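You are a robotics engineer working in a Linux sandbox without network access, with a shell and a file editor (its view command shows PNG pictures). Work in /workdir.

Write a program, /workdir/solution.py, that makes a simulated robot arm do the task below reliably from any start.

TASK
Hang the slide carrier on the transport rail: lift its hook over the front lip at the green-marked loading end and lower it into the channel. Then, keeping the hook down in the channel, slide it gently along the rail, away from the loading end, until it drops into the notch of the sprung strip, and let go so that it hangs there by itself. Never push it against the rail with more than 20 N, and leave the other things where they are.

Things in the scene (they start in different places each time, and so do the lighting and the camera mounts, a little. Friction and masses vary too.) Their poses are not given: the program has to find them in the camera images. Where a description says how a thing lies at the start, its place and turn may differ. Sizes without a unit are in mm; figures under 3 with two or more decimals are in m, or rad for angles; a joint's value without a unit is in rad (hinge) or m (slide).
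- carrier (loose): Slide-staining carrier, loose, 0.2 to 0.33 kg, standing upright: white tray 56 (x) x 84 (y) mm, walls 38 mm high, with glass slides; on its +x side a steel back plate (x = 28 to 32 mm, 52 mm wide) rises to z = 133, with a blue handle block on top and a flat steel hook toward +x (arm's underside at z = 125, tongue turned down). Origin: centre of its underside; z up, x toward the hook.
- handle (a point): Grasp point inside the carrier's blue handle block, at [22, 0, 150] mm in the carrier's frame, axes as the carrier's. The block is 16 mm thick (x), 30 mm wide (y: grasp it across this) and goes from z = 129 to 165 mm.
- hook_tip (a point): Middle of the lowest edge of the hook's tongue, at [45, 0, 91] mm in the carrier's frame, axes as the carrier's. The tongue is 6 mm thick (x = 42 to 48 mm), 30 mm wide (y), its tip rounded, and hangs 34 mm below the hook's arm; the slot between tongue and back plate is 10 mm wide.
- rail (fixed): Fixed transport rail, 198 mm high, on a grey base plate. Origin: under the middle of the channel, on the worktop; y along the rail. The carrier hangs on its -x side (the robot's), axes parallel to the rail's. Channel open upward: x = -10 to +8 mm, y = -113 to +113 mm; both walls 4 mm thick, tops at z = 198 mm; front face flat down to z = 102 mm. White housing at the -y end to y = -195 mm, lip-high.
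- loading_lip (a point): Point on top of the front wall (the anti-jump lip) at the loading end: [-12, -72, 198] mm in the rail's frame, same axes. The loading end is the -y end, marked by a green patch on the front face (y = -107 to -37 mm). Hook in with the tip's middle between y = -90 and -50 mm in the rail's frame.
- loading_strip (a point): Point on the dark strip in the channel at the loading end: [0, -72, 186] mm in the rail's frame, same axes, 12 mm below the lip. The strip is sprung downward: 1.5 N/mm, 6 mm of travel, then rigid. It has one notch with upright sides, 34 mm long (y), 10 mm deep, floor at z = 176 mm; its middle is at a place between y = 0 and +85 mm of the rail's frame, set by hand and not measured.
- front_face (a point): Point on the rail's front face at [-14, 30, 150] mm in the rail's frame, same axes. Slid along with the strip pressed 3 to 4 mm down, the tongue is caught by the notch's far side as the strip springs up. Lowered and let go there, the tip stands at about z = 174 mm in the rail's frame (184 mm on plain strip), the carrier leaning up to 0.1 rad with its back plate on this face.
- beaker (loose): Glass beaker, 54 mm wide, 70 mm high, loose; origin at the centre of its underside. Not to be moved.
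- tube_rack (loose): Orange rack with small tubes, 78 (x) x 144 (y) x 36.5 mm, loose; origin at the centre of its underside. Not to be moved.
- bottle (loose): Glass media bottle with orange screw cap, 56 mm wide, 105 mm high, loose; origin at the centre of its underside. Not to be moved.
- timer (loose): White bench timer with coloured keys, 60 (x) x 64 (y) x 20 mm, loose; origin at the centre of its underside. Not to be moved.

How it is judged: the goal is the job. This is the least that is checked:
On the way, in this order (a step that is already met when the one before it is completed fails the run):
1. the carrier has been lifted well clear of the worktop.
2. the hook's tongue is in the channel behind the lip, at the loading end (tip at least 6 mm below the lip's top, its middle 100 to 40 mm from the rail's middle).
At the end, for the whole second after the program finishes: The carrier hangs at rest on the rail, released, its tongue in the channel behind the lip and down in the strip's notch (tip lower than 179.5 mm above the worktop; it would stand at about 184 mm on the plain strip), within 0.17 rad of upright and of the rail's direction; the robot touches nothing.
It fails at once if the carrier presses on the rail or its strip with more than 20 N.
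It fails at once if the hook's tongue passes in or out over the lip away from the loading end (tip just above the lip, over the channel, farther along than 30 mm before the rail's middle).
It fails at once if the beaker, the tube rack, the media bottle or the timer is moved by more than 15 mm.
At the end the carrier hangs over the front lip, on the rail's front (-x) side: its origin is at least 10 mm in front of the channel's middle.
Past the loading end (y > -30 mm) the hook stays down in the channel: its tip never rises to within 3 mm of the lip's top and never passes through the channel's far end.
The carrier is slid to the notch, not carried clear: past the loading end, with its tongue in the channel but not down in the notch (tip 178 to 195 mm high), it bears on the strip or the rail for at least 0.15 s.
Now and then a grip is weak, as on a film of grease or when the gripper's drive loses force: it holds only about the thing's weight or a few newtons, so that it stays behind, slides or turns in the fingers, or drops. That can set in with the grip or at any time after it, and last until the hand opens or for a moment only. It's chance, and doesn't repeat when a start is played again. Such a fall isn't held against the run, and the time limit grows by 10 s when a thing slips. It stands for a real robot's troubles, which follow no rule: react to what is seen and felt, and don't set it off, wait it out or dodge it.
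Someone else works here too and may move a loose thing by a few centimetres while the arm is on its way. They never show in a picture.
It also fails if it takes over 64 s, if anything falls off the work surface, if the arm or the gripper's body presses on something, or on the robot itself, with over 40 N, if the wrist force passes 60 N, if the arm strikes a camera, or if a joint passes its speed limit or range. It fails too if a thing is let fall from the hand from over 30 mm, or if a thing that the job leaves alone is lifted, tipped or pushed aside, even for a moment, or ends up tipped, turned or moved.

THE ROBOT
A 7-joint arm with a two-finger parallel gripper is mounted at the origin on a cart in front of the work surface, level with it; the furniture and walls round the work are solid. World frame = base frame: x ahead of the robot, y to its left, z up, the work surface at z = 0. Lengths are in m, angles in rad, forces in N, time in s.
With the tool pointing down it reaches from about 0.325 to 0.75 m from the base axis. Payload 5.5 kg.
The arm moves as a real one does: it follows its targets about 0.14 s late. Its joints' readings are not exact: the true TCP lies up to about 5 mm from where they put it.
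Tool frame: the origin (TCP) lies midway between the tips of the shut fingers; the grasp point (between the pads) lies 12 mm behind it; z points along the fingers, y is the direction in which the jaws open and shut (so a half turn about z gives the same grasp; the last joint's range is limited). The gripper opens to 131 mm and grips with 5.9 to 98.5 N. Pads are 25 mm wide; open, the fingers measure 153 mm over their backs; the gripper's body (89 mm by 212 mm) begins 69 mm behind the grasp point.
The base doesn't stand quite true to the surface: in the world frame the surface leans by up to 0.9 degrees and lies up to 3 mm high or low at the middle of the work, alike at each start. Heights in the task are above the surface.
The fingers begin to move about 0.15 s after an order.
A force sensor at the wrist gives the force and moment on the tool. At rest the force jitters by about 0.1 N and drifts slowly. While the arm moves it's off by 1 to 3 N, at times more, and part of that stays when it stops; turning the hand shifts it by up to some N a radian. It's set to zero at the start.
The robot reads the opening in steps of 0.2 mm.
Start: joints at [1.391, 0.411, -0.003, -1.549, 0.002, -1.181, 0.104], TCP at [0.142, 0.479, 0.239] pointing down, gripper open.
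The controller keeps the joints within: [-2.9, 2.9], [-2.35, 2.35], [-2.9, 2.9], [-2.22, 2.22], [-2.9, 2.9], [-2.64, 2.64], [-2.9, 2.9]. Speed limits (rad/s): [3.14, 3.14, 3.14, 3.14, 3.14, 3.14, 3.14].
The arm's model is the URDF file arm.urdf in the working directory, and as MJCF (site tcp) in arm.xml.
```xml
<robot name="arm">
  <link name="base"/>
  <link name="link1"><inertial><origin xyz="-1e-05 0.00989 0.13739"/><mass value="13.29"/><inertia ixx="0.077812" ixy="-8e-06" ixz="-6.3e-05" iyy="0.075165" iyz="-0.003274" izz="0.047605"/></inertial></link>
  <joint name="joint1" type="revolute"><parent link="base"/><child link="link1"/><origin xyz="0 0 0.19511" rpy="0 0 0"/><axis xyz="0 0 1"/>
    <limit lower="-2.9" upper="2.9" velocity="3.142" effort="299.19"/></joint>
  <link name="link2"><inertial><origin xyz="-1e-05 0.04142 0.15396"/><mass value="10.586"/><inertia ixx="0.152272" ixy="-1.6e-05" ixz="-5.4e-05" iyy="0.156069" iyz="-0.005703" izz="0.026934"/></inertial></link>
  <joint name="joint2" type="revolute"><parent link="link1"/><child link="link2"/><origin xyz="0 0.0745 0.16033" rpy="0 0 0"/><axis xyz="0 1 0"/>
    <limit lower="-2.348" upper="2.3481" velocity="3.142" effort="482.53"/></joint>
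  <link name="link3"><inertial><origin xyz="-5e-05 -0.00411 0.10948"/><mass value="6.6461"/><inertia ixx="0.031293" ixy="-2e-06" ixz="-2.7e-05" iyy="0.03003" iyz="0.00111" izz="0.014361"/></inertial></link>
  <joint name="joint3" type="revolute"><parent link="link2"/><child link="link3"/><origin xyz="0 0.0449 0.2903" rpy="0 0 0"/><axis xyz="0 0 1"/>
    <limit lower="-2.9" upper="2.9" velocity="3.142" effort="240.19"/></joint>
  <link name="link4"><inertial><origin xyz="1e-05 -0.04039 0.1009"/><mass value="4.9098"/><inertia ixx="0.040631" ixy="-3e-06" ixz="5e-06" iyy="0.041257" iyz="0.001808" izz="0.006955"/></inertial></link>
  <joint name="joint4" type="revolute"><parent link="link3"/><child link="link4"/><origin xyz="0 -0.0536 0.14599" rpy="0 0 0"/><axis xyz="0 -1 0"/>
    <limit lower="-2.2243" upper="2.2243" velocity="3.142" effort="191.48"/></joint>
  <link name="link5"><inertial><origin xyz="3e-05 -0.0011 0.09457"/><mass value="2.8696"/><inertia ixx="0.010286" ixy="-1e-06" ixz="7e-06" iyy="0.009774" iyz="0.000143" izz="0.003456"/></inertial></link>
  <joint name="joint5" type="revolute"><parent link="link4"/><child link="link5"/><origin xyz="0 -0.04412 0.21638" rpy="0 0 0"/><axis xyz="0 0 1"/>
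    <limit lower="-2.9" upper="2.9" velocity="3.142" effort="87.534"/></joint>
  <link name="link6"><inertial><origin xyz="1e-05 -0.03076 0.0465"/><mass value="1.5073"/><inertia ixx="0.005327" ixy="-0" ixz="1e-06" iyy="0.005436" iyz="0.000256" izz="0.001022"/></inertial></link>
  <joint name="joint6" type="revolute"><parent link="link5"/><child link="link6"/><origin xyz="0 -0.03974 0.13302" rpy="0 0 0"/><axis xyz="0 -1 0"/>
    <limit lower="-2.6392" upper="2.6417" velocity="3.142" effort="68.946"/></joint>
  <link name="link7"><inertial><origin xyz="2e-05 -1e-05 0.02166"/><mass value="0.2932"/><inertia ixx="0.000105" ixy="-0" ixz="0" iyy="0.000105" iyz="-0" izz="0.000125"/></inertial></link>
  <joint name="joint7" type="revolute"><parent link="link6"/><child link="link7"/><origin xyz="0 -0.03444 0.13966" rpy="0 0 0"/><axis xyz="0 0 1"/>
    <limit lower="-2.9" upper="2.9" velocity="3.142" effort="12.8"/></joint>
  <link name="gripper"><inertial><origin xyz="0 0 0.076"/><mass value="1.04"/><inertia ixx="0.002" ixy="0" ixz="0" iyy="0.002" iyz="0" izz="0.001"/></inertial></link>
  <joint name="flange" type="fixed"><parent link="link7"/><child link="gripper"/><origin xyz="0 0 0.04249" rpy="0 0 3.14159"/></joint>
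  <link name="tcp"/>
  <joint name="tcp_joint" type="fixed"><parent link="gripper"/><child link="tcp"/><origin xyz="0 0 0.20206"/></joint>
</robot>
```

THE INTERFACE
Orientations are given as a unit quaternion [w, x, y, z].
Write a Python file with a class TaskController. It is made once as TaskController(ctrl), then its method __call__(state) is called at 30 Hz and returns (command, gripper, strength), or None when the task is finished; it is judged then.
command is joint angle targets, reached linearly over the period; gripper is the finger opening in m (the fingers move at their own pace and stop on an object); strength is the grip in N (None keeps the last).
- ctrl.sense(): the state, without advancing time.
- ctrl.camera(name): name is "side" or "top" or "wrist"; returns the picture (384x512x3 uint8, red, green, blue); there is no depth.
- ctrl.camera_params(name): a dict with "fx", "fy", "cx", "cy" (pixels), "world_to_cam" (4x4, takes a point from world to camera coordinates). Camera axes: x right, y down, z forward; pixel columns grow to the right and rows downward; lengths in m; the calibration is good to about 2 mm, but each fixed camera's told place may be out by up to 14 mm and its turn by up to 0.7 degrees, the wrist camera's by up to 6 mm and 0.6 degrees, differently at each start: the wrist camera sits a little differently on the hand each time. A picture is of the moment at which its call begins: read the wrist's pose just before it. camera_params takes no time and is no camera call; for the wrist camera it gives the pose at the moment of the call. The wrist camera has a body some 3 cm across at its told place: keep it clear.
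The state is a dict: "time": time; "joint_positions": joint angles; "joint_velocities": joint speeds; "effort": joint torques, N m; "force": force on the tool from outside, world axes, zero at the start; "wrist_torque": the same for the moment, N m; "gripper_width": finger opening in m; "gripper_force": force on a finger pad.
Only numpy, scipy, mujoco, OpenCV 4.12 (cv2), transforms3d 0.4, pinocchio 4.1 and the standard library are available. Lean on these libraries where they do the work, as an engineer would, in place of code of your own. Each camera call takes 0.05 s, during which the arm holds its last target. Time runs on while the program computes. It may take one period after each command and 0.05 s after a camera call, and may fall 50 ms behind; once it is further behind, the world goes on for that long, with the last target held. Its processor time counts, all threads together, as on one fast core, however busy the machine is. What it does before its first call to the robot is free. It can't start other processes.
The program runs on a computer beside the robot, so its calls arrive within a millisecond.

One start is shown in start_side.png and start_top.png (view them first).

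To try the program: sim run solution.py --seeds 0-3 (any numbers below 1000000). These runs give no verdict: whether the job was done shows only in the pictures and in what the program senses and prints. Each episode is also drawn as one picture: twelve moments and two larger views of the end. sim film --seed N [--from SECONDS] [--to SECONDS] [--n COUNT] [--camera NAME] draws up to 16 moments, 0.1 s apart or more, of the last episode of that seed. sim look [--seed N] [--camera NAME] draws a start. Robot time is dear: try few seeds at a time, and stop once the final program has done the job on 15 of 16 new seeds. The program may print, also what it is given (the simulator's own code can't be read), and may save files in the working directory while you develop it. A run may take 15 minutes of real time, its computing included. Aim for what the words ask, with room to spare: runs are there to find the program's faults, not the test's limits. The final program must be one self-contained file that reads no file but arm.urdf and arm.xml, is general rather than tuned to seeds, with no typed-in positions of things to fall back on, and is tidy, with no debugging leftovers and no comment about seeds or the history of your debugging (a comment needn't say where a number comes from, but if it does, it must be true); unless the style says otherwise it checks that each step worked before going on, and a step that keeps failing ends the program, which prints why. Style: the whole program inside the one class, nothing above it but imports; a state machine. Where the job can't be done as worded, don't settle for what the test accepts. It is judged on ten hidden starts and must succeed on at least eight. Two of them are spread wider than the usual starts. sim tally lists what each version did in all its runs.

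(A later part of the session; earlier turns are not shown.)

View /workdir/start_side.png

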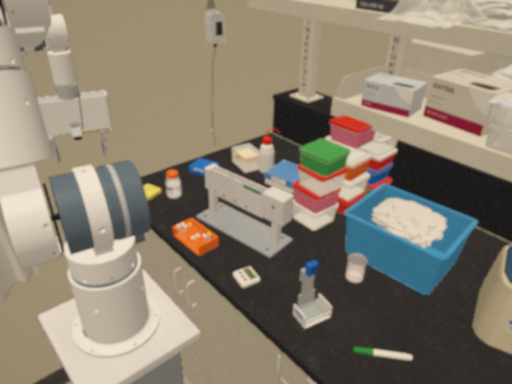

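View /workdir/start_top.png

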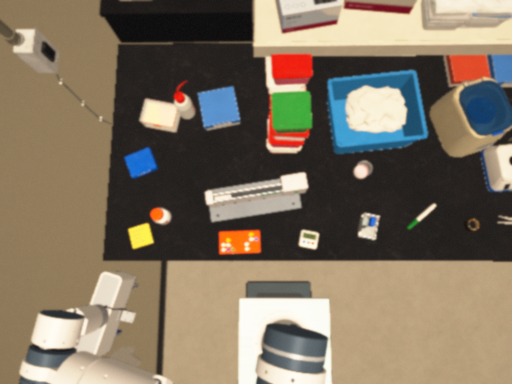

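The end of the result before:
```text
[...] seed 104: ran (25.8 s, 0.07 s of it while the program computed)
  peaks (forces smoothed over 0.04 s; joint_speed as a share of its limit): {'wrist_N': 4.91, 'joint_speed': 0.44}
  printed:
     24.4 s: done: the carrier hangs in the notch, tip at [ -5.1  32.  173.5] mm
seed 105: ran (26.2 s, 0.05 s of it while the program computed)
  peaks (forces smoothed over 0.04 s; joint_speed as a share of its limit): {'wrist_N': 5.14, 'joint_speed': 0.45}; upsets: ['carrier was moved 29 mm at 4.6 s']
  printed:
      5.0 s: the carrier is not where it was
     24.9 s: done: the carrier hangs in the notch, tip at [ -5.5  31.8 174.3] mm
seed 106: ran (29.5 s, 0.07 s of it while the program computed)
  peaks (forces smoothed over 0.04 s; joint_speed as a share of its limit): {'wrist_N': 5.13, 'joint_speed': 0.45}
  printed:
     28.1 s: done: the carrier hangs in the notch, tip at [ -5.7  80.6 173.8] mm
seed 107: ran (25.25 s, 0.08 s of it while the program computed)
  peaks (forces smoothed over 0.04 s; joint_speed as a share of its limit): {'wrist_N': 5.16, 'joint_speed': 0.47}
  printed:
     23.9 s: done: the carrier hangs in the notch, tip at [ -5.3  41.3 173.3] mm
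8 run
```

```bash
cd /workdir; sim run solution.py --seeds 108-115 | grep -v drawn; python3 -c "
import cv2,numpy as np,glob,os
o=[];t=[]
for k in range(100,116):
  im=cv2.imread(max(glob.glob(f'pics/film_*_{k}.png'),key=os.path.getmtime));a=im[790:1000,150:550].copy();cv2.putText(a,str(k),(5,20),0,.7,(0,255,255),2);o.append(cv2.resize(a,None,fx=1.25,fy=1.25))
  t.append(np.hstack([im[70:200,120:270],im[520:650,1020:1170]]))
cv2.imwrite('m.png',np.vstack([np.hstack(o[i:i+4]) for i in range(0,16,4)]))
cv2.imwrite('m0.png',cv2.resize(np.vstack([np.hstack(t[i:i+4]) for i in range(0,16,4)]),None,fx=1.7,fy=1.7,interpolation=cv2.INTER_CUBIC))"
```

View /workdir/m.png

View /workdir/m0.png

```text
seed 108: ran (25.11 s, 0.07 s of it while the program computed)
  peaks (forces smoothed over 0.04 s; joint_speed as a share of its limit): {'wrist_N': 4.26, 'joint_speed': 0.48}; upsets: ['carrier was moved 27 mm at 3.9 s']
  printed:
     23.8 s: done: the carrier hangs in the notch, tip at [ -5.3  20.2 173.2] mm
seed 109: ran (34.05 s)
  peaks (forces smoothed over 0.04 s; joint_speed as a share of its limit): {'wrist_N': 4.45, 'joint_speed': 0.64}
  printed:
      7.9 s: the grip feels weak; squeezing harder
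      9.2 s: the carrier slips in the fingers; gripping anew
     32.7 s: done: the carrier hangs in the notch, tip at [ -5.9  15.2 172.3] mm
seed 110: ran (24.83 s, 0.07 s of it while the program computed)
  peaks (forces smoothed over 0.04 s; joint_speed as a share of its limit): {'wrist_N': 4.03, 'joint_speed': 0.46}
  printed:
     23.5 s: done: the carrier hangs in the notch, tip at [ -5.5  19.3 173. ] mm
seed 111: ran (29.84 s, 0.07 s of it while the program computed)
  peaks (forces smoothed over 0.04 s; joint_speed as a share of its limit): {'wrist_N': 4.54, 'joint_speed': 0.67}
  printed:
     28.5 s: done: the carrier hangs in the notch, tip at [ -5.   64.  172.9] mm
seed 112: ran (23.72 s, 0.05 s of it while the program computed)
  peaks (forces smoothed over 0.04 s; joint_speed as a share of its limit): {'wrist_N': 4.99, 'joint_speed': 0.47}
  printed:
     22.4 s: done: the carrier hangs in the notch, tip at [ -5.4   5.8 174.2] mm
seed 113: ran (40.35 s, 0.05 s of it while the program computed)
  peaks (forces smoothed over 0.04 s; joint_speed as a share of its limit): {'wrist_N': 6.34, 'joint_speed': 0.66}
  printed:
      9.8 s: the grip feels weak; squeezing harder
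     16.1 s: the carrier slipped; gripping anew
     17.4 s: the carrier is not in the notch, tip at [ -6.6 -69.1 182.4] mm
     22.2 s: the grip feels weak; squeezing harder
     23.6 s: the carrier slipped; gripping anew
     24.9 s: the carrier is not in the notch, tip at [ -6.5 -67.4 183. ] mm
     39.0 s: done: the carrier hangs in the notch, tip at [ -6.   36.8 172.6] mm
seed 114: ran (27.55 s, 0.05 s of it while the program computed)
  peaks (forces smoothed over 0.04 s; joint_speed as a share of its limit): {'wrist_N': 4.55, 'joint_speed': 0.64}
  printed:
     26.2 s: done: the carrier hangs in the notch, tip at [ -6.2  50.2 172.1] mm
seed 115: ran (25.4 s, 0.07 s of it while the program computed)
  peaks (forces smoothed over 0.04 s; joint_speed as a share of its limit): {'wrist_N': 6.78, 'joint_speed': 0.65}
  printed:
     24.1 s: done: the carrier hangs in the notch, tip at [ -6.2  -1.1 171.6] mm
8 run
```

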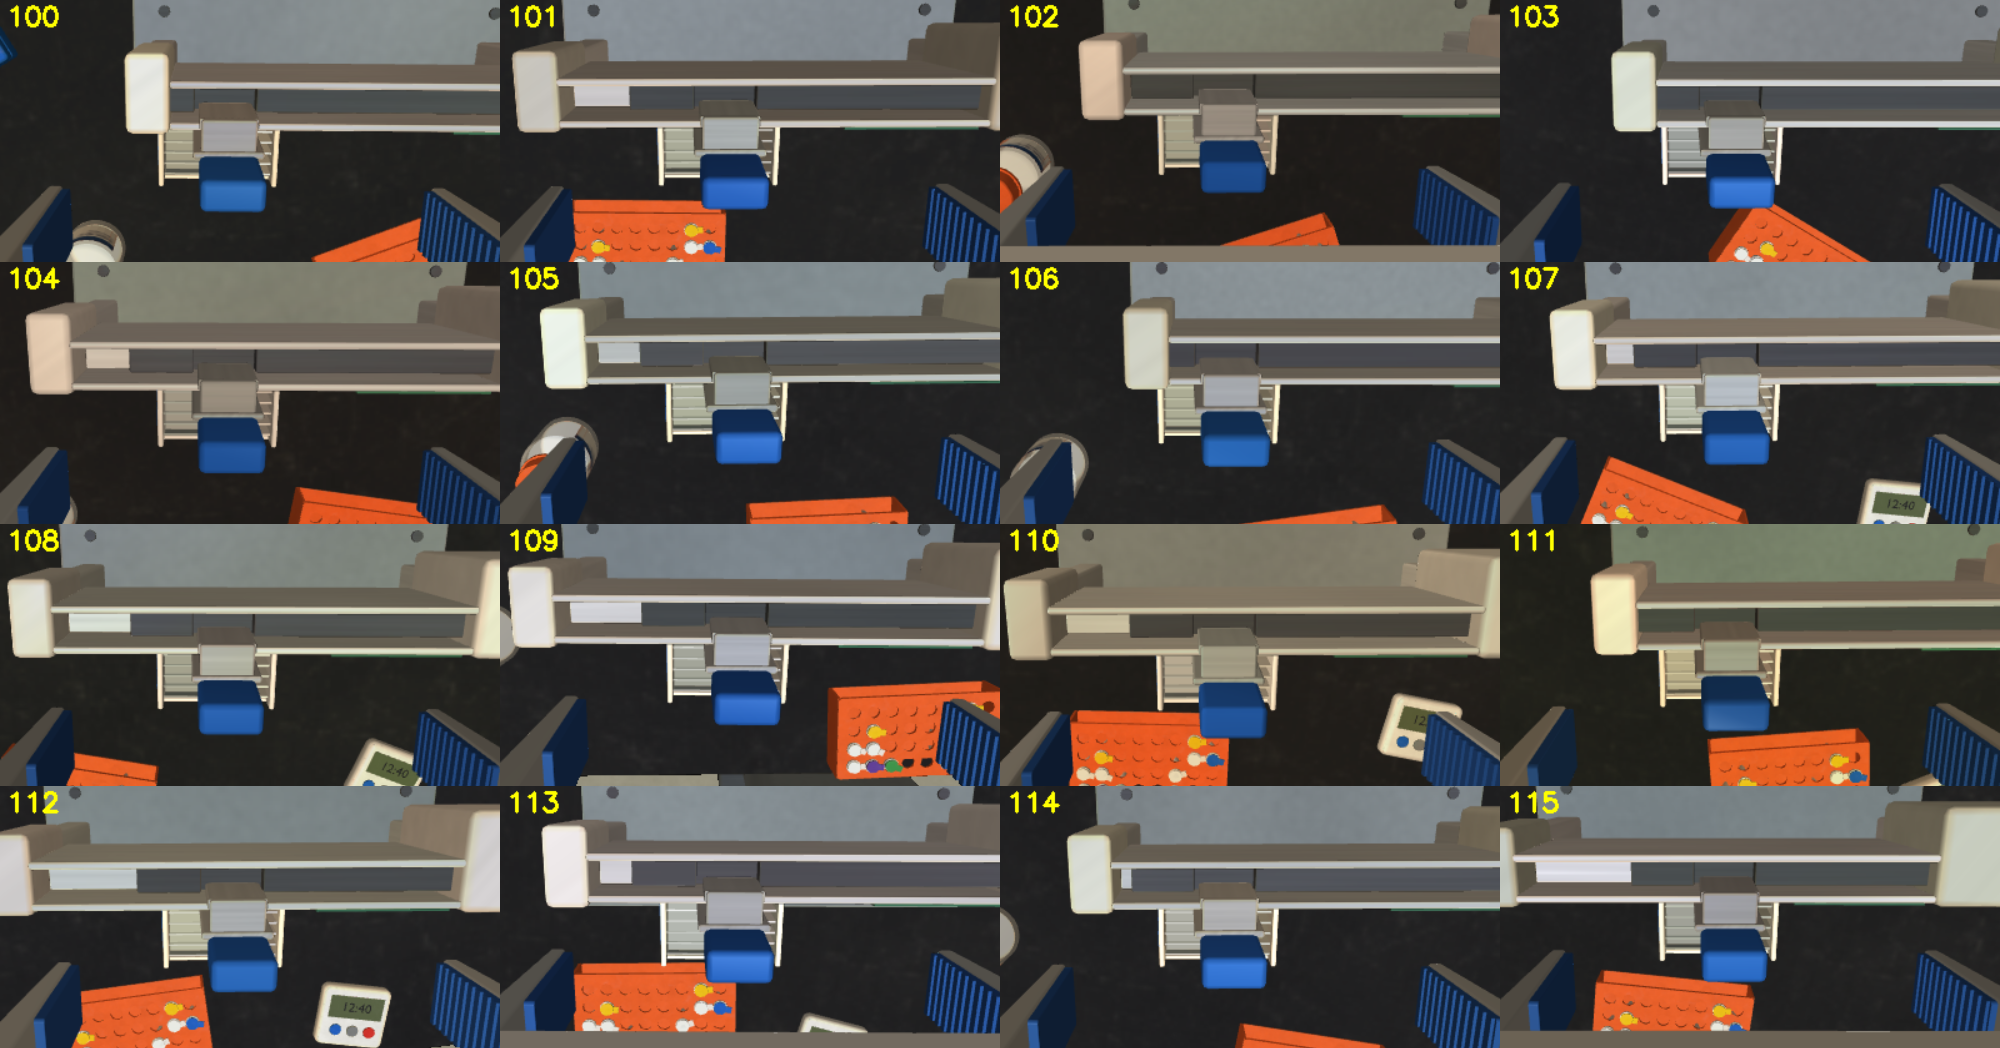

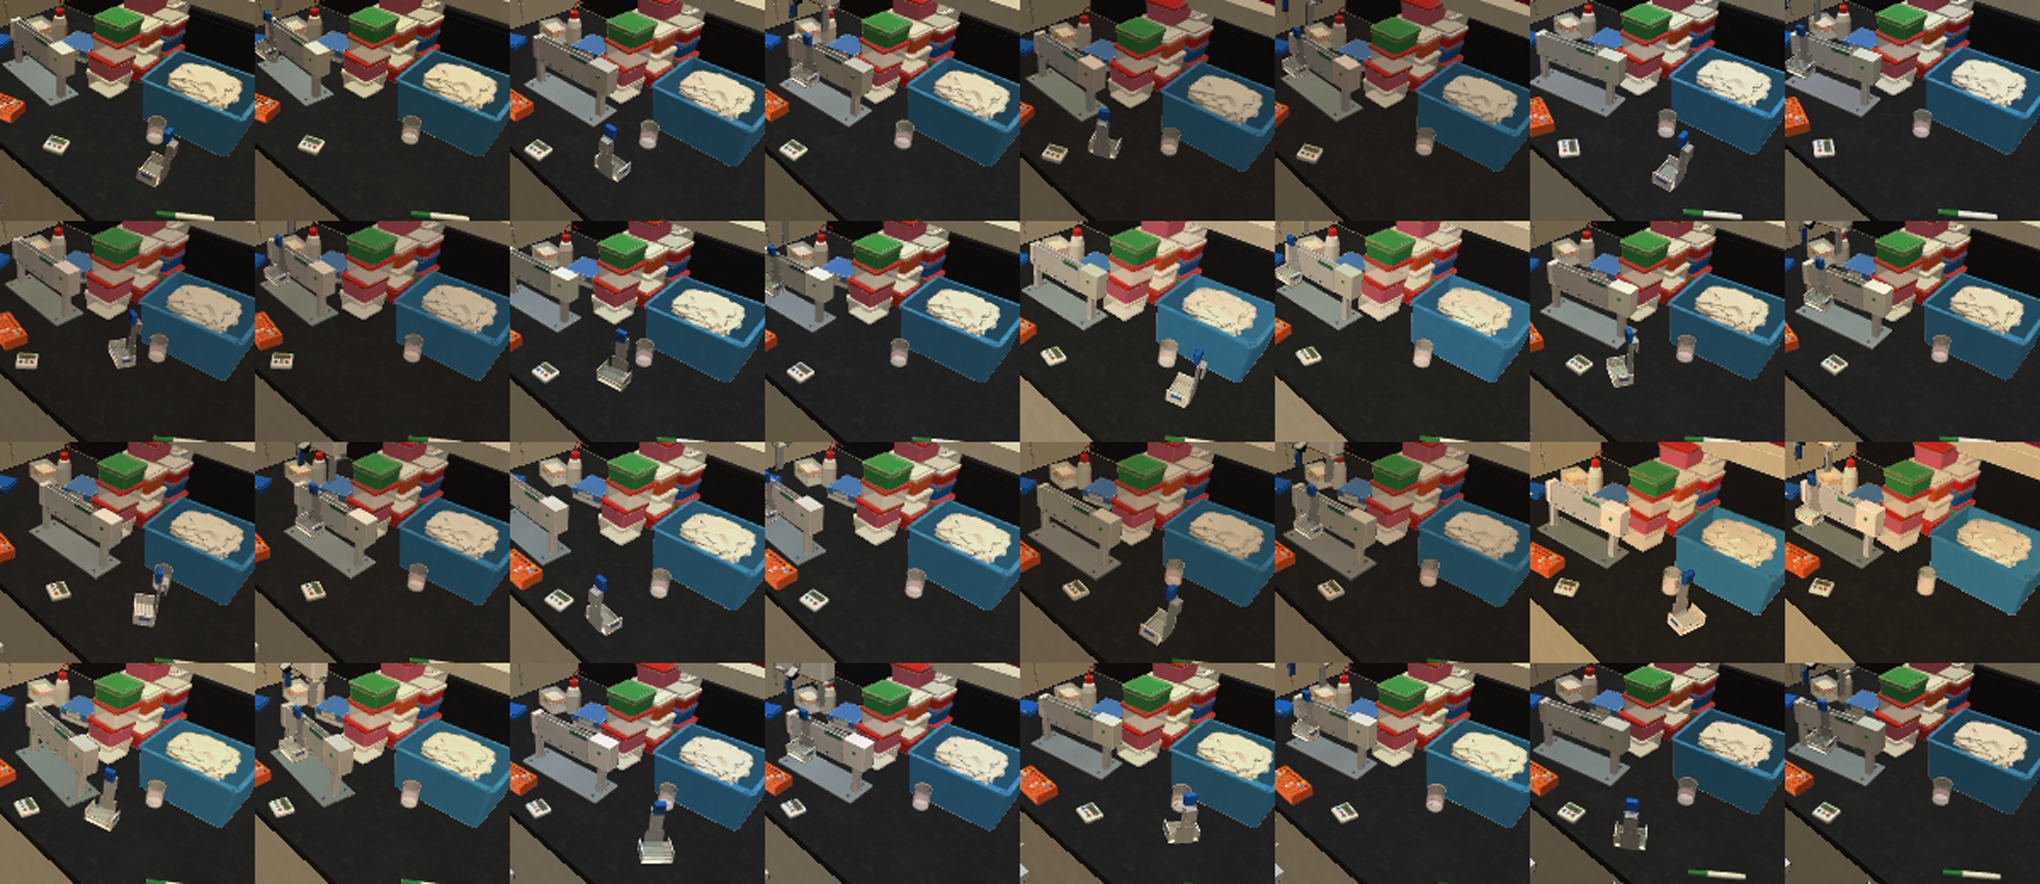

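```bash
cd /workdir && sim tally 2>&1 | tail -120; ls -la solution.py; wc -l solution.py; python -m py_compile solution.py && echo compiles; grep -n -i -E "seed|debug|open\(|imwrite|np\.save" solution.py; grep -n -E "^[^ #]" solution.py
```

```text
versions 1-1: 2 runs
version 2, dev/probe1.py: 2 runs, on seeds 0-1; peak wrist force 4 N, highest fall 0 mm, largest shift of a thing to be left alone 0 mm
version 3, dev/run.py: 2 runs, on seeds 0-1; peak wrist force 9 N, highest fall 0 mm, largest shift of a thing to be left alone 0 mm
version 4, dev/run.py: 6 runs, on seeds 1-6; peak wrist force 10 N, highest fall 0 mm, largest shift of a thing to be left alone 0 mm
version 5, dev/run.py: 6 runs, on seeds 5,7-11; peak wrist force 5 N, highest fall 105 mm, largest shift of a thing to be left alone 11 mm
version 6, dev/run.py: 12 runs, on seeds 7-18; peak wrist force 0 N, highest fall 0 mm, largest shift of a thing to be left alone 0 mm
version 7, dev/run.py: 10 runs, on seeds 7-16; peak wrist force 8 N, highest fall 0 mm, largest shift of a thing to be left alone 0 mm
version 8, dev/run.py: 2 runs, on seeds 8-9; peak wrist force 42 N, highest fall 70 mm, largest shift of a thing to be left alone 37 mm
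version 9, dev/run.py: 3 runs, on seeds 7-8,10; peak wrist force 62 N, highest fall 91 mm, largest shift of a thing to be left alone 0 mm
version 10, dev/run.py: 3 runs, on seeds 5,7,11; peak wrist force 28 N, highest fall 104 mm, largest shift of a thing to be left alone 10 mm
version 11, dev/run.py: 3 runs, on seeds 5,12-13; peak wrist force 24 N, highest fall 93 mm, largest shift of a thing to be left alone 90 mm
version 12, dev/run.py: 3 runs, on seeds 6,9,14; peak wrist force 13 N, highest fall 2 mm, largest shift of a thing to be left alone 0 mm
version 13, solution.py as it stands: 16 runs, on seeds 100-115; peak wrist force 7 N, highest fall 0 mm, largest shift of a thing to be left alone 0 mm
-rw-r--r-- 1 agent agent 52860 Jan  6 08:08 solution.py
980 solution.py
compiles
1:import itertools
2:from collections import Counter, deque
4:import cv2
5:import mujoco
6:import numpy as np
7:from scipy.spatial.transform import Rotation
10:class TaskController:
```

```bash
cd /workdir && ls -lt data | head -50; ls -lt *.png | head -40; for s in 5 12 13; do sim film --seed $s --n 12 --camera top; done
```

```text
total 201172
-rw-r--r-- 1 agent agent 10627863 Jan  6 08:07 r_543678.pkl
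-rw-r--r-- 1 agent agent 13095791 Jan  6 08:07 r_542897.pkl
-rw-r--r-- 1 agent agent 10782910 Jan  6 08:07 r_519585.pkl
-rw-r--r-- 1 agent agent 13973150 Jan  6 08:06 r_534031.pkl
-rw-r--r-- 1 agent agent 13346722 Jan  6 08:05 r_529909.pkl
-rw-r--r-- 1 agent agent  6162273 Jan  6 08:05 r_532970.pkl
-rw-r--r-- 1 agent agent 14018898 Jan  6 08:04 r_535692.pkl
-rw-r--r-- 1 agent agent 14630153 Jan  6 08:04 r_519006.pkl
-rw-r--r-- 1 agent agent 13993314 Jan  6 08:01 r_537172.pkl
-rw-r--r-- 1 agent agent 14226939 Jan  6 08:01 r_524443.pkl
-rw-r--r-- 1 agent agent  7638003 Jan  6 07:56 r_514295.pkl
-rw-r--r-- 1 agent agent  7605098 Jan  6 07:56 r_532545.pkl
-rw-r--r-- 1 agent agent      839 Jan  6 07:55 r_502400.pkl
-rw-r--r-- 1 agent agent      839 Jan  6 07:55 r_532823.pkl
-rw-r--r-- 1 agent agent 10570256 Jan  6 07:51 r_524324.pkl
-rw-r--r-- 1 agent agent 10572278 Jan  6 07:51 r_501878.pkl
-rw-r--r-- 1 agent agent  8765401 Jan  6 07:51 r_532367.pkl
-rw-r--r-- 1 agent agent  8161783 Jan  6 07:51 r_539538.pkl
-rw-r--r-- 1 agent agent 10676277 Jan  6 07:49 r_547248.pkl
-rw-r--r-- 1 agent agent  6778960 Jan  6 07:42 p1_0.pkl
-rw-r--r-- 1 agent agent  6779476 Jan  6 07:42 p1_1.pkl
-rw-r--r-- 1 agent agent  1770966 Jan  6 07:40 p0_1799221215710936879.pkl
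-rw-r--r-- 1 agent agent  1770966 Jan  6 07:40 p0_1799221215661760416.pkl
-rw-r--r-- 1 agent agent 2470560 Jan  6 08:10 m0.png
-rw-r--r-- 1 agent agent 1474918 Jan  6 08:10 m.png
-rw-r--r-- 1 agent agent 2222492 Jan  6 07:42 m1.png
-rw-r--r-- 1 agent agent  278687 Jan  1  1970 start_side.png
-rw-r--r-- 1 agent agent  261786 Jan  1  1970 start_top.png
picture: /workdir/pics/part_2_5.png
picture: /workdir/pics/part_3_12.png
picture: /workdir/pics/part_4_13.png
```

View /workdir/pics/part_2_5.png

View /workdir/pics/part_3_12.png

View /workdir/pics/part_4_13.png

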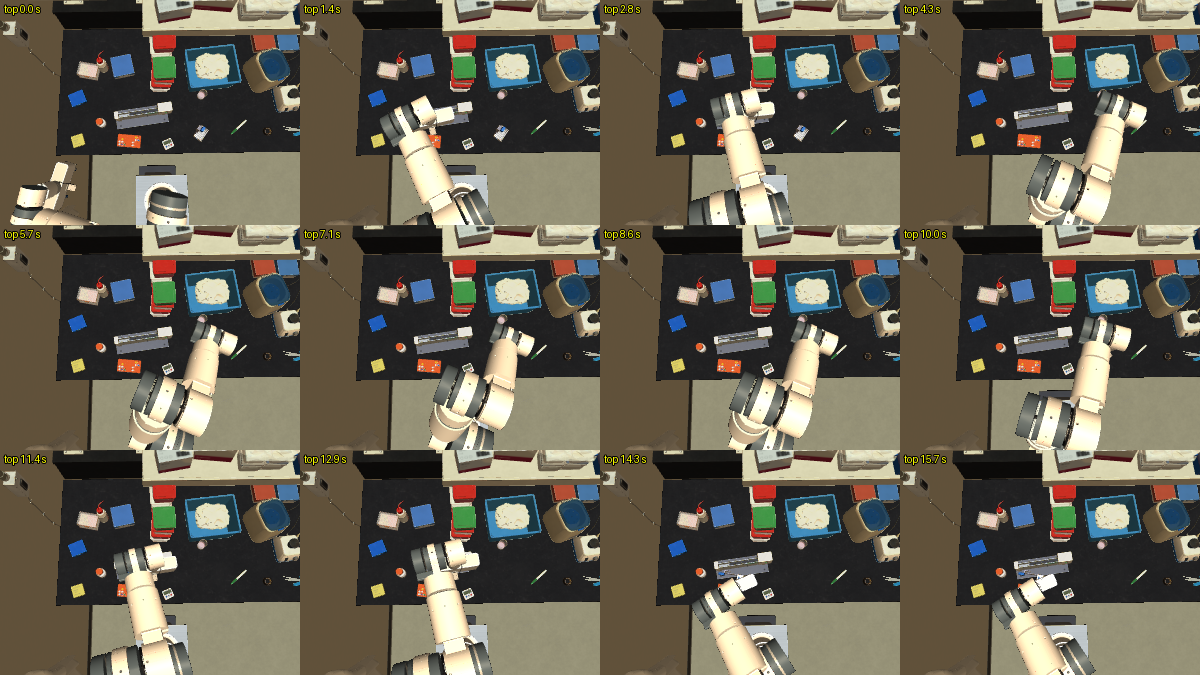

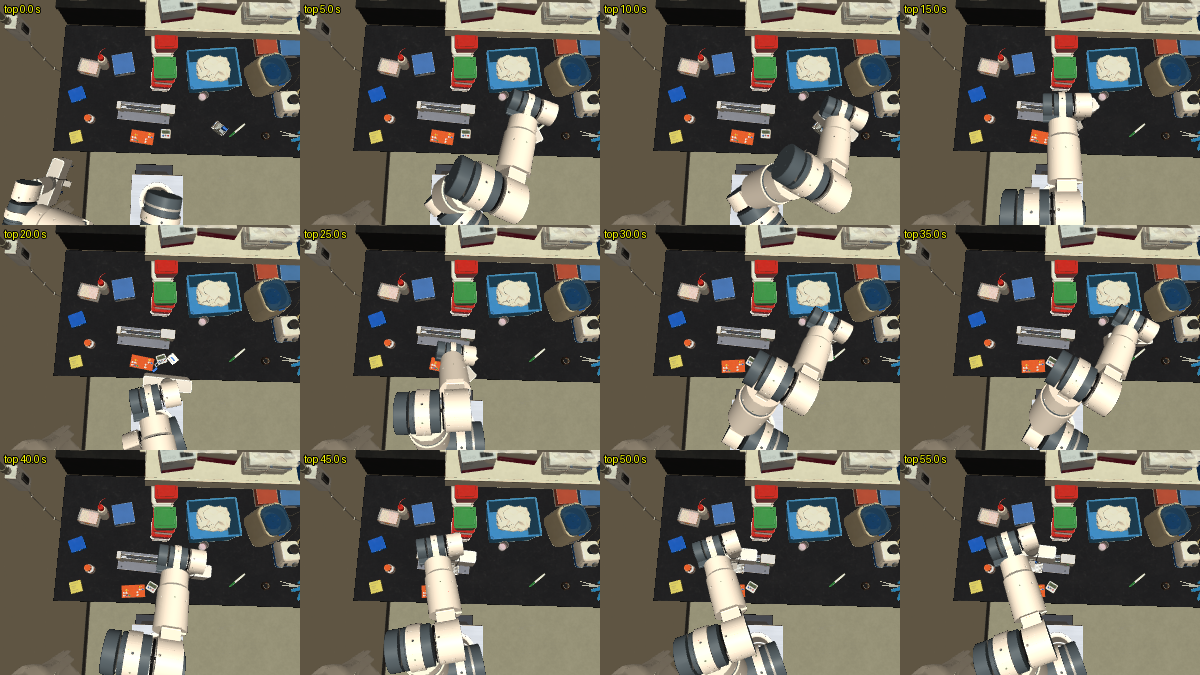

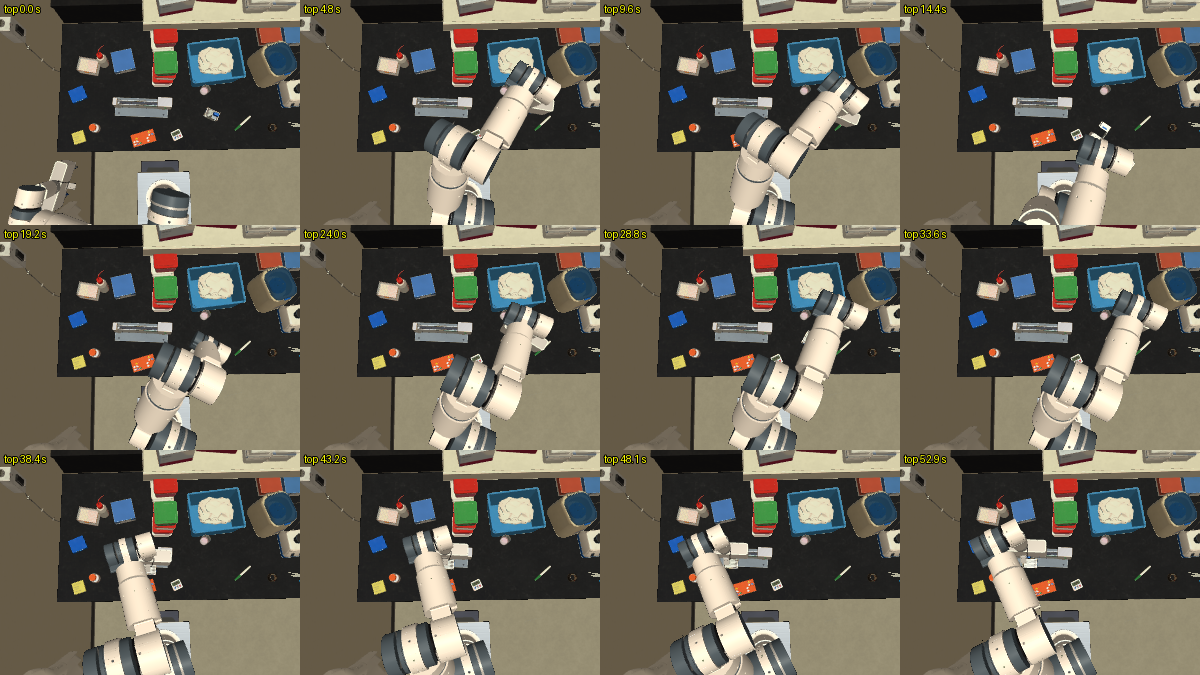

